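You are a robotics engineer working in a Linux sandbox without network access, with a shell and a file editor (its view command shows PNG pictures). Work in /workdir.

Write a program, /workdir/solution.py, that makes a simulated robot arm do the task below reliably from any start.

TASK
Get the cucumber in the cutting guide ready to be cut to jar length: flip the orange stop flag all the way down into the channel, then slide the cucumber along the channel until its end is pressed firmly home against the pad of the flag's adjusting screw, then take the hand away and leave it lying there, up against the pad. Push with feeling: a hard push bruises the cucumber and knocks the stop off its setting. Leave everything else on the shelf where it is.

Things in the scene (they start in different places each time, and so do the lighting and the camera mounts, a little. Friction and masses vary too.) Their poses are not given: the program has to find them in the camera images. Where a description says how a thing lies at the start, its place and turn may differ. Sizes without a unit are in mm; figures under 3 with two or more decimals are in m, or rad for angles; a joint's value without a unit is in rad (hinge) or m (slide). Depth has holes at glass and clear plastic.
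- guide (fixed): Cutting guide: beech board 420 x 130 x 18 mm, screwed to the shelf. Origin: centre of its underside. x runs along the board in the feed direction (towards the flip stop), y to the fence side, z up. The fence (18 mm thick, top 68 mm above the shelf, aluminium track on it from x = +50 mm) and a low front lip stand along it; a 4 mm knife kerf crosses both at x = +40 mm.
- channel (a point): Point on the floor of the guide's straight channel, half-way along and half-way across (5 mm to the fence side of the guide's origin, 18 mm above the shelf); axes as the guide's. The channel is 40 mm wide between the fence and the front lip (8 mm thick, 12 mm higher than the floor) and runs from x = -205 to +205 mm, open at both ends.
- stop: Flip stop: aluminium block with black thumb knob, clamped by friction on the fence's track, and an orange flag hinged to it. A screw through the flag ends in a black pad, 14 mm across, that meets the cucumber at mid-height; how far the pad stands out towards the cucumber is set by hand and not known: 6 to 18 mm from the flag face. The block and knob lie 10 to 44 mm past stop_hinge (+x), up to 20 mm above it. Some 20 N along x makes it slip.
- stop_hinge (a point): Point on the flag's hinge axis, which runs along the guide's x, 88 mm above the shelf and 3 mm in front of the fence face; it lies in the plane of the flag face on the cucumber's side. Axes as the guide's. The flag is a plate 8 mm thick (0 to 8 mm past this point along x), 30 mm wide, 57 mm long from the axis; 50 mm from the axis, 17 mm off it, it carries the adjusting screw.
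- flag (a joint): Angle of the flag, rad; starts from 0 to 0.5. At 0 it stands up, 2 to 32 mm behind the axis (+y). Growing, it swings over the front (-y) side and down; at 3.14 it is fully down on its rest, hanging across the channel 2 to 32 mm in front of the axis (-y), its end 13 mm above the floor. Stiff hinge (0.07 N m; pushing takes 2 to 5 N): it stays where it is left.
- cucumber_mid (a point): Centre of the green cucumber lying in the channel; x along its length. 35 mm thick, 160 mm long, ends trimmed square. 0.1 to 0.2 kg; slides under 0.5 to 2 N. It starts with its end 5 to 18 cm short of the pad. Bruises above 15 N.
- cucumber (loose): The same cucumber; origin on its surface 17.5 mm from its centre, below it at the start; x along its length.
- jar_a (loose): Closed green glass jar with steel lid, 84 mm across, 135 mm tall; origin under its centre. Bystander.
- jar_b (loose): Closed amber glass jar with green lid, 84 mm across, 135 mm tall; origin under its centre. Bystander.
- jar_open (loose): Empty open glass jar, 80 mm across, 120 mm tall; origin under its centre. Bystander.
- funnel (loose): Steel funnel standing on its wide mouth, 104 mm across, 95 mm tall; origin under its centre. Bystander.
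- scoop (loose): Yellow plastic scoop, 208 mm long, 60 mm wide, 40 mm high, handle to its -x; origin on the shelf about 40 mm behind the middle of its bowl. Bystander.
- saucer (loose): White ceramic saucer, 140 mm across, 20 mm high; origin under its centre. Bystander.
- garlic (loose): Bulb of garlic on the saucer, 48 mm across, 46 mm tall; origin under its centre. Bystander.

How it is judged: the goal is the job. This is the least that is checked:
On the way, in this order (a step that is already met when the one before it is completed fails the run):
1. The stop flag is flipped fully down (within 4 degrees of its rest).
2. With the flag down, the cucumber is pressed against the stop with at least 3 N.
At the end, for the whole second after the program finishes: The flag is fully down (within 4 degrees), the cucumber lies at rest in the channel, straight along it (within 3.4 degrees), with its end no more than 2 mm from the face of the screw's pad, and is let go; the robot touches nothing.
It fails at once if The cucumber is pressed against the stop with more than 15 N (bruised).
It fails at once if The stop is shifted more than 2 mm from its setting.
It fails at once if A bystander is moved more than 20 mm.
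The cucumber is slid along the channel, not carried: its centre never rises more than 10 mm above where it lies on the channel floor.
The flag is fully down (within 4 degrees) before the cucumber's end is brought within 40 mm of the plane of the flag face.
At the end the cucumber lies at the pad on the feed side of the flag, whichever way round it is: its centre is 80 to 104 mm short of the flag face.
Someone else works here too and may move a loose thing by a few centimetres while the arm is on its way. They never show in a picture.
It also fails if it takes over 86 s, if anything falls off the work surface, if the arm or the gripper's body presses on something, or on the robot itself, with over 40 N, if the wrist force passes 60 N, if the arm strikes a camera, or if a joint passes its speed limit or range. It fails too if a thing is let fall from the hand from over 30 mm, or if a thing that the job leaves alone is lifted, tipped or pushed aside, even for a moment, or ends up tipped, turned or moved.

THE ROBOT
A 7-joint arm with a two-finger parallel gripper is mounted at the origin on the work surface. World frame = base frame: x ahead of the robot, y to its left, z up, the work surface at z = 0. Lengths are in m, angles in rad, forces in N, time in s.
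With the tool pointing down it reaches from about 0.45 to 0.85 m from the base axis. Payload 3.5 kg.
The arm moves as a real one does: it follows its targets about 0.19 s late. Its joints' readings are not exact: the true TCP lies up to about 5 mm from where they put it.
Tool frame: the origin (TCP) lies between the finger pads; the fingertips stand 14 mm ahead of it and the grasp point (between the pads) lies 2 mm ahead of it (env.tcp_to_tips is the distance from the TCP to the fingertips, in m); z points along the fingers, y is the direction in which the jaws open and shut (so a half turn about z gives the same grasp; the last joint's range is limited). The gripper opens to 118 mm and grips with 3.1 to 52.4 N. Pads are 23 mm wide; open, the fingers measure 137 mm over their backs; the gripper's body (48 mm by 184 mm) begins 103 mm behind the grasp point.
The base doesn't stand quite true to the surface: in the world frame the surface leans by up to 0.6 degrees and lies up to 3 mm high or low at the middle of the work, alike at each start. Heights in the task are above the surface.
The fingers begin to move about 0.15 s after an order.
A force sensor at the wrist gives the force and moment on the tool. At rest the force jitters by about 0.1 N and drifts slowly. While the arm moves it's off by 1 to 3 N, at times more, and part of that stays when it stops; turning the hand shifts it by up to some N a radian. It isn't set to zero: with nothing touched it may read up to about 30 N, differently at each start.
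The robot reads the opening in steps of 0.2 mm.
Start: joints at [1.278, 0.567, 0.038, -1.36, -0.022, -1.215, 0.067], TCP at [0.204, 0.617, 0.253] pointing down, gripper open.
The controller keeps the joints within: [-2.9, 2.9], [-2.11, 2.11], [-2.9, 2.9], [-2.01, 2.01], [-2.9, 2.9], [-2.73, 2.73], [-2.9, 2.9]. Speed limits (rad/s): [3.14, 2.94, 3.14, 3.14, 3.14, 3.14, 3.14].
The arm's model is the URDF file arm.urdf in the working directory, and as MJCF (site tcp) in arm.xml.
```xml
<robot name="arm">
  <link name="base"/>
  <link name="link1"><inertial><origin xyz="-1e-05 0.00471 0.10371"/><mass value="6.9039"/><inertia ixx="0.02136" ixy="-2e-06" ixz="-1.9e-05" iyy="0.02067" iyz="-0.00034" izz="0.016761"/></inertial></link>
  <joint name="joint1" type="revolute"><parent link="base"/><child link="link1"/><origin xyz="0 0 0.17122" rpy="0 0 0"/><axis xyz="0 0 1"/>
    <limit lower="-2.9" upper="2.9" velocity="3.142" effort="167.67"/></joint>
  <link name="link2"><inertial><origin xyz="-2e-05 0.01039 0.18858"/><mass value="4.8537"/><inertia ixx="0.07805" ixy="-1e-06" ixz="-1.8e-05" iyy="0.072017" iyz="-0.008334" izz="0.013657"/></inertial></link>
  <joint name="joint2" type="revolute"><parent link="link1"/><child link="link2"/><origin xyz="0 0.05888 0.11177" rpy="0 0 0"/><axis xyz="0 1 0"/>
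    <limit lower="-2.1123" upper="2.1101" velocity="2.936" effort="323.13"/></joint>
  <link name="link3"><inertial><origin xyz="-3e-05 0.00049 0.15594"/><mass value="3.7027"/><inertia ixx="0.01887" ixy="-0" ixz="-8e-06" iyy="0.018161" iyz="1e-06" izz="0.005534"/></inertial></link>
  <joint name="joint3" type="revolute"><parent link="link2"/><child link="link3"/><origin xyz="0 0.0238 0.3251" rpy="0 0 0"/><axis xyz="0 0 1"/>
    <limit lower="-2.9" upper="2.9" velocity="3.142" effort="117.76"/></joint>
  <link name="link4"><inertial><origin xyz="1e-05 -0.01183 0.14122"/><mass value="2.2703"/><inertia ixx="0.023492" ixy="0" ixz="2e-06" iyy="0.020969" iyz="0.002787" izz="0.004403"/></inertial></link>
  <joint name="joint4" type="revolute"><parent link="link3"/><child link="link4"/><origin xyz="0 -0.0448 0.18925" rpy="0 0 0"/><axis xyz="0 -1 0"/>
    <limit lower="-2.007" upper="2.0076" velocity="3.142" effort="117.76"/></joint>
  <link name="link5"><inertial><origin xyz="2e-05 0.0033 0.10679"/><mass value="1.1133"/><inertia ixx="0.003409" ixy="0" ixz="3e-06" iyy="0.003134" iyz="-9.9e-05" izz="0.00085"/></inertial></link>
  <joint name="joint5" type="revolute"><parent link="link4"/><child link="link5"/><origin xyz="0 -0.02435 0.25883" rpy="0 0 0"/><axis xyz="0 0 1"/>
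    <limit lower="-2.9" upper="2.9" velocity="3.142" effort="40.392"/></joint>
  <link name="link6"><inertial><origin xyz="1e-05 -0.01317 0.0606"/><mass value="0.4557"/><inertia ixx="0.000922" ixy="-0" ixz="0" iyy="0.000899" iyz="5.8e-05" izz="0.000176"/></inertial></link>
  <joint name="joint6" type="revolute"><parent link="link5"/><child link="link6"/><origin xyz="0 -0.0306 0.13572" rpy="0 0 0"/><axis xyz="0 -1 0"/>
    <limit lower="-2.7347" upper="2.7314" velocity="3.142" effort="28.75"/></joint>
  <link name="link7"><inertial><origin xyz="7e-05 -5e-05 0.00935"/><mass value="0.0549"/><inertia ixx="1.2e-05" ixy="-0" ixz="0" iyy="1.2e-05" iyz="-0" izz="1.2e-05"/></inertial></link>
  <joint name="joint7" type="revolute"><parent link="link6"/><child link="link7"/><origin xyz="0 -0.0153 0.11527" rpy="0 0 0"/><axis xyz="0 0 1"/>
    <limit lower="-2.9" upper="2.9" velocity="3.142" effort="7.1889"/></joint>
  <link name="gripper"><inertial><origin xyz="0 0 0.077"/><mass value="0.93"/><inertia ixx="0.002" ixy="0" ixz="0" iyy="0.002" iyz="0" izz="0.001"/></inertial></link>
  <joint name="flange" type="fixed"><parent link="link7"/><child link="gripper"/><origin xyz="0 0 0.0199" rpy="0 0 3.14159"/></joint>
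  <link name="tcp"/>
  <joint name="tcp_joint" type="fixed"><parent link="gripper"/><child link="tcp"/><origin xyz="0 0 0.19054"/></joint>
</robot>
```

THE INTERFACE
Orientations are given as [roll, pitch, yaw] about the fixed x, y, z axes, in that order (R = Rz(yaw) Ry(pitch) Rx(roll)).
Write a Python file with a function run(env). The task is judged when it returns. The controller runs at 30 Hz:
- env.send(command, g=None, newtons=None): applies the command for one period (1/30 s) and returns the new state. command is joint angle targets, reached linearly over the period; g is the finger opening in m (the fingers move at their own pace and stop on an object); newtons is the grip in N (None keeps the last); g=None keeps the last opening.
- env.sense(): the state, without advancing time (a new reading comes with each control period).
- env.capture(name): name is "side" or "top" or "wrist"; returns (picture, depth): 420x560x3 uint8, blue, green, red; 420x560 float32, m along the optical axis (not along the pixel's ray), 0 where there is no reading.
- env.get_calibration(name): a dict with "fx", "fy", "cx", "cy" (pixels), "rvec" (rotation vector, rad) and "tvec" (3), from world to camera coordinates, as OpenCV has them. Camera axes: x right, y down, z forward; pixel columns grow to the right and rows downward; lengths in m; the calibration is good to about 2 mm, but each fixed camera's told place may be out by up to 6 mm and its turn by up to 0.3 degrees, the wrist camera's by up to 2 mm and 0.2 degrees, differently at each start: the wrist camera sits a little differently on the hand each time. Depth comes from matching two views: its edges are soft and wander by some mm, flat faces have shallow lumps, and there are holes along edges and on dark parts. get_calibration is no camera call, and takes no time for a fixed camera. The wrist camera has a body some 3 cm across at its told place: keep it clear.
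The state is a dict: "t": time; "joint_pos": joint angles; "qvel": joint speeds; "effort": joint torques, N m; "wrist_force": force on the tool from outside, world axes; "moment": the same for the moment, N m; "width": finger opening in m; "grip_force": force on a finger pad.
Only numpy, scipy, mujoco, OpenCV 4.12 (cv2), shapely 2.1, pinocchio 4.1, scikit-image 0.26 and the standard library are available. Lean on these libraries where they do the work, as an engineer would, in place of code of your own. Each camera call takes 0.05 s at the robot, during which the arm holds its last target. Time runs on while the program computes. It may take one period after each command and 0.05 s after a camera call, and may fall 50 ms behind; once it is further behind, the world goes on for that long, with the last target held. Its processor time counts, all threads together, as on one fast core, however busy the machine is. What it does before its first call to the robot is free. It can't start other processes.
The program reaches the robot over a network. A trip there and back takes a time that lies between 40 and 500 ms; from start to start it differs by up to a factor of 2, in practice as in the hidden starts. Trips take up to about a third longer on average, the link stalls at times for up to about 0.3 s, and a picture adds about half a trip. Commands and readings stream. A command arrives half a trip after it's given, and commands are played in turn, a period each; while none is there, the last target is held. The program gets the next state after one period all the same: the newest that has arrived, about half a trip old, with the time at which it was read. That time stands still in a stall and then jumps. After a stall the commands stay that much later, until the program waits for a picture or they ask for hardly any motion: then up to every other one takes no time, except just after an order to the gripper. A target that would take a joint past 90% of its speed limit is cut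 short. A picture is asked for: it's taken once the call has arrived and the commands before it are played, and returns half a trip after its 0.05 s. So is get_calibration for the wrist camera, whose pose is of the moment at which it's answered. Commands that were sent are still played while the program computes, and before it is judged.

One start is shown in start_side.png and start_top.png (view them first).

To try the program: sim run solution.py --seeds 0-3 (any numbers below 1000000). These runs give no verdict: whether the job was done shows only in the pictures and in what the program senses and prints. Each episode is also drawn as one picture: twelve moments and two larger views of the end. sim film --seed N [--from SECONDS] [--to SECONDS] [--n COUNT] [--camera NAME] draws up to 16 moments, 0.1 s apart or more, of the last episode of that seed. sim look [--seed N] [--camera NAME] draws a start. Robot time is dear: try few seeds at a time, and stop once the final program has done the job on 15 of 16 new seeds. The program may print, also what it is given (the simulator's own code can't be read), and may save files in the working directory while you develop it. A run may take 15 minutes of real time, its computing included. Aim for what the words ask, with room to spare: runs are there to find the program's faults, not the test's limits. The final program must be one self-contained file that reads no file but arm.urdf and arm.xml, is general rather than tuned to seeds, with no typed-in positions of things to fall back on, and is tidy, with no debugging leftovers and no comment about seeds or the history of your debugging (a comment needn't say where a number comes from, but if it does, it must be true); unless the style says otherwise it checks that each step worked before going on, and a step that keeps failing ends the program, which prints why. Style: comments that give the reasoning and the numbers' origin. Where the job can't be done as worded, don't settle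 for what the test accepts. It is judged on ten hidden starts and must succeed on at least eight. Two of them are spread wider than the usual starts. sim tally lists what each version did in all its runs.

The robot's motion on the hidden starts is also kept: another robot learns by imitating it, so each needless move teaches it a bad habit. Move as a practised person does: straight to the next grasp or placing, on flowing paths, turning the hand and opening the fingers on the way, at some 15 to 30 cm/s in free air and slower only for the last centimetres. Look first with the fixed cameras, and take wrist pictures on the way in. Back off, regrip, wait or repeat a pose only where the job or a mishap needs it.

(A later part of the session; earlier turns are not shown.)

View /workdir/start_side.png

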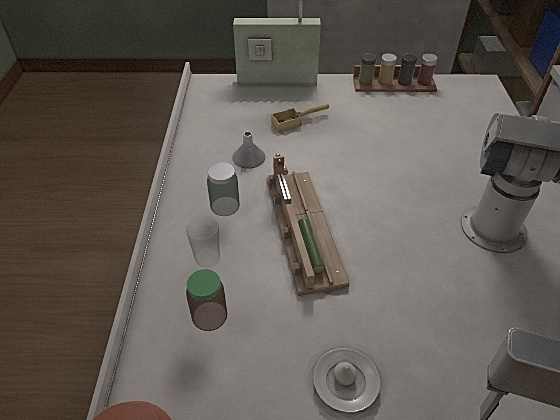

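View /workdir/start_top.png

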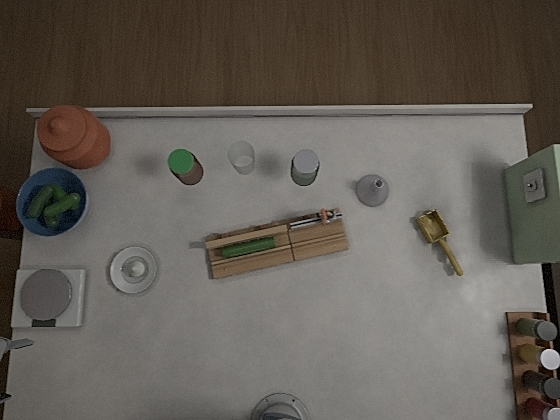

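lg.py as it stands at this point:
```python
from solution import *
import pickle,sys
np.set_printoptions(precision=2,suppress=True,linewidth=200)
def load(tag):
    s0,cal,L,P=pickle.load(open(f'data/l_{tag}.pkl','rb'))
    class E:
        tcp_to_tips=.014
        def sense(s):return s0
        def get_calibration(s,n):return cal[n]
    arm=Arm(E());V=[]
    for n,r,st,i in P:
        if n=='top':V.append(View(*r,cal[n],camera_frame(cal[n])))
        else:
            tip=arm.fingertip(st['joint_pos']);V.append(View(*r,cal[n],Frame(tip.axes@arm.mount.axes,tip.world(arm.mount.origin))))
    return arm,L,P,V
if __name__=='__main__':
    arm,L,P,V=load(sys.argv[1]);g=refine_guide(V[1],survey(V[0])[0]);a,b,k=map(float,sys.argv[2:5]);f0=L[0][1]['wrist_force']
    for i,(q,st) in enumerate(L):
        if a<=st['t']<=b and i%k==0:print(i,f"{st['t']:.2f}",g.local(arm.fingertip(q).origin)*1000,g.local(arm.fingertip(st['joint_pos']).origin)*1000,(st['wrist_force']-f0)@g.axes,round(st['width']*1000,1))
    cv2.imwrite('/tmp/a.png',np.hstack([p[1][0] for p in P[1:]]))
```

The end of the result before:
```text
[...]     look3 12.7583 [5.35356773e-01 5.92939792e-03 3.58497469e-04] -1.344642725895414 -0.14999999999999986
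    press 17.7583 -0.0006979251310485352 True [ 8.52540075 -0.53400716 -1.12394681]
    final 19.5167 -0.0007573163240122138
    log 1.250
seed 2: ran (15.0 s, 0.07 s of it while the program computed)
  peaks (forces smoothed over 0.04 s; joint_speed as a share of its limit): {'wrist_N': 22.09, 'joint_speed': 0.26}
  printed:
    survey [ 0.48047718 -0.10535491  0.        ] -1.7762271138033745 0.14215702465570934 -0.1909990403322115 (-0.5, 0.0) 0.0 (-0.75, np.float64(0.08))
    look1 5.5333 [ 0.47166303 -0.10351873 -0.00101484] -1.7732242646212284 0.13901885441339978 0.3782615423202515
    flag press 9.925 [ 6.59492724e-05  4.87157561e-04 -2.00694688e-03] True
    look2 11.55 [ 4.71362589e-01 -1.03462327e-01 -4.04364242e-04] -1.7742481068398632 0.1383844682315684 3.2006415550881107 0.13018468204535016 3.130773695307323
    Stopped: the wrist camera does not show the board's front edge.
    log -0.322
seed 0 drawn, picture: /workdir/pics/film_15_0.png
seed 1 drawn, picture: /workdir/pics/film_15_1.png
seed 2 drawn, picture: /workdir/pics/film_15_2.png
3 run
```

```bash
cd /workdir; python lg.py 1.250 5 9.8 3; python lg.py 1.250 12.7 18.5 4; cp /tmp/a.png /tmp/a1.png;  python lg.py 4.313 5.5 9.5 4;python lg.py 4.313 14.5 19 4; cp /tmp/a.png /tmp/a0.png; python lg.py -0.322 8 10.5 4; python -c "
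import cv2,numpy as np
I=[cv2.imread(f'/tmp/{n}.png') for n in ['a0','a1','a']];I[2]=np.pad(I[2],((0,0),(0,560),(0,0)));cv2.imwrite('/tmp/a.png',np.vstack(I))"
```

View /tmp/a.png

View /workdir/pics/film_15_0.png

```text
135 5.08 [142.07  63.8  172.93] [142.49  64.37 190.24] [-0.57  0.17  0.43] 0.4
138 5.17 [141.57  63.56 158.48] [142.54  64.39 187.25] [-0.09  0.13  0.72] 0.4
141 5.28 [141.06  63.16 143.98] [142.52  64.19 178.97] [ 0.01 -0.05  0.22] 0.4
144 5.38 [140.65  61.84 133.23] [142.39  63.72 167.02] [ 0.08 -0.07 -0.23] 0.4
147 5.48 [140.42  58.51 129.79] [142.18  63.01 153.3 ] [-0.43  0.31  0.03] 0.4
150 5.58 [140.36  53.1  132.42] [141.78  61.78 141.22] [-0.28  0.61 -0.42] 0.4
153 5.68 [140.35  46.47 136.54] [140.98  59.66 133.83] [-0.28  0.5  -0.71] 0.4
156 5.78 [140.35  39.24 139.7 ] [139.6   55.9  129.81] [-0.6   0.85 -0.89] 0.4
159 5.88 [140.35  31.59 141.71] [139.49  52.63 131.05] [0.49 3.2  0.42] 0.4
162 5.99 [140.35  23.73 142.53] [139.47  43.95 135.73] [-0.19  1.35 -0.47] 0.4
165 6.09 [140.35  15.84 142.16] [139.91  36.85 139.45] [-0.48  2.17 -0.16] 0.4
168 6.18 [140.35   8.08 140.61] [140.09  29.98 141.38] [-0.43  2.02  0.17] 0.4
171 6.28 [140.35   0.64 137.93] [140.3   22.12 142.02] [-0.34  1.92  0.09] 0.4
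174 6.38 [140.35  -6.33 134.18] [140.39  14.3  141.37] [-0.48  1.52  0.27] 0.4
177 6.49 [140.35 -12.69 129.47] [140.43   6.02 139.34] [0.08 1.75 0.25] 0.4
180 6.58 [140.35 -18.38 123.94] [140.42  -0.01 136.95] [-0.6   1.17  1.04] 0.4
183 6.68 [140.35 -23.44 117.8 ] [140.45  -7.43 132.73] [0.12 0.75 0.75] 0.4
186 6.79 [140.35 -27.88 111.2 ] [140.37 -14.04 127.38] [-0.3   1.07  0.43] 0.4
189 6.88 [140.35 -31.51 104.15] [140.41 -19.15 122.2 ] [-0.23  1.33  0.83] 0.4
192 6.99 [140.36 -34.1   96.67] [140.38 -24.46 115.54] [-0.34  0.93  1.46] 0.4
195 7.09 [140.36 -35.57  88.89] [140.47 -28.3  109.78] [-0.74  0.88  1.26] 0.4
198 7.18 [140.36 -35.87  80.99] [140.63 -30.85 104.91] [-1.12  0.26  1.44] 0.4
201 7.29 [140.36 -35.01  73.12] [140.58 -33.31  96.98] [-0.2  -0.09  1.87] 0.4
204 7.39 [140.36 -33.01  65.46] [140.57 -34.61  88.03] [-0.13 -0.05  1.61] 0.4
207 7.48 [140.36 -29.92  58.18] [140.5  -34.84  79.99] [-0.14  0.14  1.99] 0.4
210 7.58 [140.36 -26.25  51.83] [140.46 -34.14  72.41] [-0.1  -0.41  1.63] 0.4
213 7.68 [140.36 -23.34  47.58] [140.4  -31.91  64.09] [ 0.36 -0.54  1.82] 0.4
216 7.78 [140.36 -22.02  45.84] [140.6  -29.23  57.06] [ 0.01 -0.79  1.69] 0.4
219 7.88 [140.36 -21.81  45.56] [141.03 -26.62  51.35] [-0.47 -0.37  0.93] 0.4
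222 7.98 [140.36 -21.59  45.41] [141.28 -24.96  47.7 ] [-0.26 -0.45  1.28] 0.4
225 8.08 [140.36 -20.87  44.89] [141.44 -24.03  46.15] [-0.59 -0.53  1.12] 0.4
228 8.18 [140.36 -20.    44.28] [141.53 -23.62  45.6 ] [-0.63 -0.29  1.04] 0.4
231 8.28 [140.36 -19.37  43.83] [141.41 -23.42  45.  ] [ 0.17 -0.7   1.13] 0.4
234 8.39 [140.36 -18.81  43.43] [140.51 -23.31  43.88] [ 0.47 -0.6   0.98] 0.4
237 8.48 [140.36 -18.26  43.04] [139.67 -23.21  42.93] [ 0.05 -1.11  0.41] 0.4
240 8.58 [140.36 -17.64  42.59] [139.82 -22.41  42.51] [-0.89 -3.04 -1.99] 0.4
243 8.68 [140.36 -16.98  42.12] [139.81 -21.57  42.08] [-0.42 -4.77 -4.22] 0.4
246 8.78 [140.36 -16.25  41.61] [139.9  -20.44  41.85] [-1.02 -4.72 -4.39] 0.4
249 8.88 [140.36 -15.47  41.06] [139.96 -19.61  41.54] [-0.52 -5.15 -4.57] 0.4
252 8.98 [140.36 -14.76  40.55] [139.93 -19.01  41.03] [-0.5  -5.04 -4.78] 0.4
255 9.07 [140.36 -14.07  40.06] [139.92 -18.37  40.54] [-0.14 -4.96 -4.85] 0.4
258 9.19 [140.36 -13.36  39.56] [139.9  -17.55  39.94] [-0.06 -5.16 -4.05] 0.4
261 9.28 [140.36 -12.9   39.22] [139.93 -17.19  39.56] [-1.08 -9.58  3.14] 0.4
264 9.39 [140.36 -13.31  39.33] [140.11 -16.99  39.27] [ -4.22 -12.9    9.41] 0.4
267 9.48 [140.36 -15.11  39.8 ] [140.09 -16.75  39.06] [ -5.02 -15.32  14.23] 0.4
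270 9.58 [140.35 -18.71  40.78] [140.14 -16.78  39.08] [ -4.81 -15.    14.29] 0.4
273 9.68 [140.28 -23.08  43.23] [140.11 -16.77  39.07] [ -4.86 -14.97  14.26] 0.4
276 9.78 [139.96 -26.67  49.74] [140.09 -16.79  39.1 ] [ -4.02 -13.72  14.09] 0.4
356 12.83 [-159.1   -34.45   99.96] [-158.62  -35.05  100.57] [-0.16  0.19  0.15] 0.4
360 12.97 [-160.59  -31.62   97.26] [-158.6   -34.77  100.29] [-0.25  0.24  0.22] 0.4
364 13.10 [-165.47  -22.39   88.41] [-159.17  -33.86   99.64] [-0.3  -0.07  0.4 ] 0.4
368 13.22 [-172.25   -9.49   75.86] [-161.41  -29.89   96.37] [0.13 0.37 0.65] 0.4
372 13.36 [-177.05    0.31   62.85] [-166.17  -20.94   87.74] [-0.14  0.24  0.45] 0.4
376 13.50 [-177.82    3.72   49.73] [-172.13   -9.32   74.76] [-0.46  0.03  0.23] 0.4
380 13.62 [-175.8     3.93   38.42] [-176.24   -1.81   63.03] [-0.13  0.7   0.23] 0.4
384 13.76 [-171.3     3.93   33.07] [-178.91    1.9    50.65] [-0.16  0.69  0.26] 0.4
388 13.89 [-164.9     3.92   32.38] [-178.05    3.57   40.54] [ 0.    0.14 -0.31] 0.4
392 14.03 [-157.25    3.91   32.43] [-173.23    5.6    35.57] [-0.19  0.12 -0.28] 0.4
396 14.16 [-146.62    3.9    32.49] [-166.82    7.61   34.58] [-0.83  1.1   0.85] 0.4
400 14.29 [-133.65    3.88   32.56] [-158.32    6.21   33.48] [-2.48  0.14  1.97] 0.4
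404 14.43 [-120.32    3.87   32.64] [-146.51    4.84   32.43] [-1.92  0.33  0.59] 0.4
408 14.54 [-106.98    3.85   32.71] [-136.09    4.1    31.8 ] [-1.87  0.44  0.77] 0.4
412 14.69 [-93.65   3.84  32.79] [-121.04    3.53   31.2 ] [-1.21  0.54  0.56] 0.4
416 14.83 [-80.32   3.82  32.86] [-106.9     3.44   31.21] [-1.35  0.74  0.03] 0.4
420 14.96 [-67.43   3.81  32.94] [-94.62   3.59  32.  ] [-0.54  0.09 -0.64] 0.4
424 15.10 [-58.61   3.81  32.99] [-80.59   3.41  32.43] [-0.59  0.56 -0.05] 0.4
428 15.22 [-56.03   3.81  33.  ] [-69.77   2.79  32.42] [-1.44  1.15 -0.32] 0.4
432 15.35 [-55.82   3.81  33.  ] [-60.84   2.06  32.42] [-0.9   1.75  0.3 ] 0.4
436 15.49 [-55.61   3.81  33.  ] [-56.93   1.68  32.4 ] [-1.35  1.67  0.26] 0.4
440 15.63 [-54.97   3.81  33.01] [-56.01   2.11  32.57] [-0.75 -0.02 -0.64] 0.4
444 15.76 [-54.25   3.81  33.01] [-55.6    3.11  32.94] [-1.25  0.13 -0.44] 0.4
448 15.90 [-53.7    3.8   33.01] [-54.97   3.79  33.2 ] [-1.03  0.09 -0.48] 0.4
452 16.02 [-53.04   3.8   33.02] [-54.37   4.09  33.32] [-1.02 -0.12 -0.04] 0.4
456 16.16 [-52.48   3.8   33.02] [-53.79   4.28  33.35] [-1.    0.08 -0.3 ] 0.4
460 16.29 [-51.84   3.8   33.03] [-53.1    4.34  33.42] [-1.07  0.2  -0.16] 0.4
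464 16.43 [-51.18   3.8   33.03] [-52.43   4.43  33.5 ] [-0.91  0.15 -0.21] 0.4
468 16.55 [-50.55   3.8   33.03] [-51.82   4.44  33.51] [-1.09  0.02 -0.43] 0.4
472 16.69 [-49.96   3.8   33.04] [-51.45   4.18  33.52] [-1.2   0.24  0.37] 0.4
476 16.83 [-49.51   3.8   33.04] [-50.99   4.11  33.53] [-2.7   0.34  0.07] 0.4
480 16.96 [-49.13   3.8   33.04] [-50.86   4.02  33.49] [-4.26  0.31  0.6 ] 0.4
484 17.09 [-48.92   3.8   33.04] [-50.72   4.05  33.49] [-7.09 -0.13  1.51] 0.4
488 17.23 [-48.84   3.8   33.04] [-50.65   4.01  33.51] [-7.94  0.45  1.49] 0.4
492 17.36 [-48.84   3.8   33.04] [-50.65   4.01  33.52] [-8.53  0.52  1.57] 0.4
496 17.49 [-48.84   3.8   33.04] [-50.63   3.98  33.5 ] [-8.73  0.56  1.55] 0.4
500 17.63 [-48.84   3.8   33.04] [-50.65   3.99  33.51] [-8.84  0.5   1.52] 0.4
504 17.76 [-48.84   3.8   33.04] [-50.63   3.99  33.5 ] [-8.85  0.5   1.51] 0.4
508 17.90 [-49.26   3.8   33.04] [-50.62   3.99  33.52] [-8.86  0.47  1.41] 0.4
512 18.03 [-52.17   3.8   33.03] [-50.66   3.99  33.49] [-8.75  0.44  1.6 ] 0.4
516 18.16 [-57.66   3.81  33.95] [-50.65   3.98  33.49] [-8.72  0.42  1.5 ] 0.4
520 18.30 [-62.09   3.81  39.95] [-51.06   4.06  33.53] [-1.11  0.45 -0.02] 0.4
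524 18.43 [-64.38   3.47  51.63] [-53.96   4.27  33.88] [-0.12  0.15 -0.  ] 0.4
144 5.58 [158.06  55.22 143.68] [162.82  65.86 179.96] [ 0.36 -0.31  0.86] 0.4
148 5.72 [157.72  48.05 138.55] [160.43  61.65 163.57] [0.48 0.71 0.77] 0.4
152 5.84 [158.39  38.9  141.77] [158.61  56.87 149.7 ] [ 0.2   0.67 -0.69] 0.4
156 5.98 [159.17  28.84 144.86] [157.85  49.29 140.5 ] [-0.56  0.4  -0.15] 0.4
160 6.12 [159.9   18.38 146.06] [158.2   40.78 140.28] [-0.18 -0.02 -0.3 ] 0.4
164 6.25 [160.56   7.87 145.3 ] [158.65  32.33 142.66] [-0.2   1.46 -0.13] 0.4
168 6.37 [160.99  -2.26 142.51] [159.26  23.69 144.08] [-0.04  1.59 -0.1 ] 0.4
172 6.52 [161.   -11.57 137.63] [160.04  12.05 144.09] [ 0.4   1.06 -0.17] 0.4
176 6.66 [160.74 -19.74 130.95] [160.51   1.17 141.86] [-0.4   2.13  0.39] 0.4
180 6.78 [160.38 -26.77 123.03] [160.66  -7.84 138.02] [0.4  1.05 0.43] 0.4
184 6.92 [160.05 -32.5  114.16] [160.53 -16.52 132.14] [0.25 0.41 1.08] 0.4
188 7.03 [159.9  -36.41 104.38] [160.31 -23.25 125.83] [0.58 1.4  0.94] 0.4
192 7.18 [159.87 -38.25  94.  ] [160.78 -30.38 117.1 ] [-1.08  0.43  1.26] 0.4
196 7.33 [159.86 -38.03  83.46] [161.09 -35.69 107.63] [-0.2   0.86  1.18] 0.4
200 7.45 [159.84 -35.76  73.16] [160.67 -37.8   98.24] [ 0.33 -0.06  1.22] 0.4
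204 7.58 [159.82 -31.59  63.53] [160.2  -38.23  87.91] [0.71 0.22 0.97] 0.4
208 7.72 [159.8  -26.96  56.1 ] [159.91 -36.64  77.57] [-0.01 -0.37  1.04] 0.4
212 7.85 [159.78 -24.65  52.98] [160.1  -35.12  67.9 ] [-0.12 -0.15  1.04] 0.4
216 7.97 [159.78 -24.38  52.63] [159.97 -32.82  60.47] [ 1.69 -1.62  0.29] 0.4
220 8.12 [159.78 -23.96  52.33] [159.23 -28.36  55.24] [ 2.32 -2.82 -1.1 ] 0.4
224 8.25 [159.78 -23.3   51.85] [159.27 -26.38  53.33] [ 1.91 -3.9  -2.41] 0.4
228 8.38 [159.78 -22.16  51.05] [159.36 -25.47  52.58] [ 0.75 -5.57 -4.49] 0.4
232 8.51 [159.78 -21.2   50.37] [159.44 -24.72  51.96] [-0.57 -6.65 -5.5 ] 0.4
236 8.65 [159.78 -20.27  49.7 ] [159.48 -23.72  51.14] [-0.87 -7.97 -7.52] 0.4
240 8.78 [159.78 -20.2   49.54] [159.54 -22.72  50.36] [-2.2  -9.17 -9.28] 0.4
244 8.92 [159.78 -22.29  49.67] [159.55 -21.9   49.65] [ -2.29 -10.46  -9.09] 0.4
248 9.03 [159.56 -26.76  51.05] [159.63 -21.87  49.49] [ -3.81 -10.62  -5.79] 0.4
252 9.18 [158.65 -29.93  56.19] [159.56 -21.78  49.34] [ -1.97 -11.27  -3.05] 0.4
256 9.31 [157.16 -30.98  64.35] [159.54 -22.06  49.25] [-0.1  -3.23 -0.83] 0.4
260 9.44 [155.57 -31.67  73.  ] [158.31 -23.18  52.63] [-0.5  -0.39 -0.16] 0.4
400 14.60 [-78.85   4.38  32.8 ] [-110.02    4.42   31.72] [-0.83 -0.12 -0.36] 0.4
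404 14.73 [-65.51   4.3   32.9 ] [-97.14   4.58  32.46] [-0.34 -0.11 -0.25] 0.4
408 14.86 [-52.77   4.23  33.  ] [-84.8    4.59  32.75] [-0.23 -0.42 -0.78] 0.4
412 15.00 [-44.41   4.19  33.06] [-70.73   4.55  32.93] [-0.27 -0.27 -0.69] 0.4
416 15.12 [-42.16   4.18  33.08] [-58.69   4.48  33.07] [-0.51 -0.47 -0.38] 0.4
420 15.27 [-41.99   4.18  33.08] [-48.28   4.39  33.16] [-0.26 -0.05 -0.47] 0.4
424 15.38 [-41.77   4.18  33.08] [-44.11   4.38  33.2 ] [-0.03 -0.1  -0.46] 0.4
428 15.53 [-41.3    4.17  33.08] [-42.57   4.28  33.17] [-0.47 -0.22 -0.37] 0.4
432 15.66 [-40.71   4.17  33.09] [-42.13   4.22  33.17] [-0.67  0.24 -0.42] 0.4
436 15.80 [-40.22   4.17  33.09] [-41.6    4.2   33.17] [-0.8  -0.02 -0.37] 0.4
440 15.93 [-39.64   4.16  33.1 ] [-40.97   4.21  33.2 ] [-0.85 -0.01 -0.36] 0.4
444 16.06 [-39.02   4.16  33.1 ] [-40.39   4.22  33.19] [-0.66  0.11 -0.4 ] 0.4
448 16.20 [-38.45   4.16  33.1 ] [-39.76   4.23  33.21] [-0.54 -0.02 -0.56] 0.4
452 16.33 [-37.86   4.15  33.11] [-39.15   4.25  33.22] [-0.55 -0.18 -0.3 ] 0.4
456 16.40 [-37.28   4.15  33.11] [-38.87   4.25  33.22] [-0.38 -0.34 -0.38] 0.4
460 16.59 [-36.71   4.15  33.12] [-38.04   4.24  33.24] [-0.51 -0.08 -0.56] 0.4
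464 16.73 [-36.14   4.14  33.12] [-37.56   4.22  33.23] [-0.8  -0.12 -0.62] 0.4
468 16.87 [-35.63   4.14  33.13] [-37.01   4.22  33.25] [-0.66  0.04 -0.47] 0.4
472 17.00 [-35.09   4.14  33.13] [-36.43   4.22  33.25] [-0.41  0.04 -0.41] 0.4
476 17.12 [-34.55   4.14  33.13] [-36.06   4.12  33.13] [-0.99  0.04  0.92] 0.4
480 17.26 [-34.2    4.13  33.14] [-35.76   3.97  32.99] [-1.11  0.    0.95] 0.4
484 17.40 [-33.8    4.13  33.14] [-35.47   4.04  32.95] [-2.68 -0.58  2.22] 0.4
488 17.52 [-33.56   4.13  33.14] [-35.38   4.12  33.  ] [-4.37 -0.59  2.49] 0.4
492 17.67 [-33.41   4.13  33.14] [-35.27   4.17  32.96] [-6.28 -0.89  3.24] 0.4
496 17.80 [-33.35   4.13  33.14] [-35.18   4.22  32.95] [-7.63 -1.08  3.43] 0.4
500 17.93 [-33.35   4.13  33.14] [-35.2    4.31  33.  ] [-8.3  -1.18  3.64] 0.4
504 18.06 [-33.35   4.13  33.14] [-35.15   4.27  32.97] [-8.39 -1.13  3.48] 0.4
508 18.19 [-33.35   4.13  33.14] [-35.15   4.28  32.98] [-8.45 -1.2   3.71] 0.4
512 18.32 [-33.35   4.13  33.14] [-35.13   4.29  32.99] [-8.44 -1.14  3.61] 0.4
516 18.38 [-33.78   4.13  33.14] [-35.15   4.27  32.97] [-8.55 -1.27  3.63] 0.4
520 18.59 [-36.69   4.15  33.12] [-35.16   4.29  32.98] [-8.48 -1.2   3.71] 0.4
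524 18.73 [-42.37   4.18  33.51] [-35.15   4.28  32.98] [-8.63 -1.14  3.68] 0.4
528 18.87 [-47.4    4.19  37.89] [-35.18   4.31  32.99] [-8.54 -0.73  3.5 ] 0.4
532 18.99 [-50.13   4.06  48.5 ] [-36.02   3.95  32.98] [ 0.52  0.04 -0.28] 0.4
216 8.05 [143.02 -33.24  66.15] [142.67 -34.1   92.57] [-0.82  0.04  2.1 ] 0.4
220 8.18 [143.02 -29.05  56.53] [143.04 -35.09  81.54] [ 0.42 -0.06  1.97] 0.4
224 8.32 [143.03 -24.42  49.09] [143.06 -33.93  70.98] [ 0.04 -0.4   1.55] 0.4
228 8.46 [143.02 -22.1   45.94] [142.99 -30.53  60.49] [0.23 0.09 1.25] 0.4
232 8.59 [143.02 -21.82  45.59] [142.87 -27.42  52.05] [ 0.25 -0.21  0.34] 0.4
236 8.72 [143.02 -21.38  45.27] [142.68 -25.81  46.98] [ 0.2 -0.1  0.3] 0.4
240 8.86 [143.02 -20.73  44.81] [142.54 -25.    45.34] [ 0.45 -0.56  0.96] 0.4
244 8.98 [143.02 -19.96  44.26] [142.48 -24.49  44.87] [ 0.47 -1.85 -0.4 ] 0.4
248 9.12 [143.02 -19.23  43.74] [142.58 -23.51  44.28] [-0.24 -4.43 -3.73] 0.4
252 9.27 [143.02 -18.32  43.1 ] [142.69 -22.54  43.59] [-1.16 -5.34 -4.94] 0.4
256 9.39 [143.02 -17.49  42.51] [142.7  -21.87  43.05] [-1.64 -5.42 -4.98] 0.4
260 9.53 [143.02 -16.68  41.93] [142.74 -21.06  42.43] [-1.97 -5.65 -5.42] 0.4
264 9.62 [143.02 -15.84  41.34] [142.89 -20.22  42.11] [-1.47 -4.8  -4.74] 0.4
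268 9.79 [143.02 -15.12  40.82] [142.99 -19.05  41.37] [-2.3  -5.22 -4.1 ] 0.4
272 9.93 [143.02 -14.24  40.2 ] [143.09 -18.77  40.99] [-3.82 -8.92  3.28] 0.4
276 10.05 [143.02 -14.66  40.29] [143.1  -18.48  40.72] [ -4.98 -11.88   9.76] 0.4
280 10.19 [143.02 -17.51  40.9 ] [143.07 -18.26  40.31] [ -3.35 -15.18  14.93] 0.4
284 10.32 [142.95 -22.93  43.32] [143.19 -18.24  39.96] [ -2.68 -14.88  14.58] 0.4
288 10.46 [142.47 -27.52  52.82] [143.11 -18.18  39.95] [ -1.01 -16.45  14.67] 0.4
```

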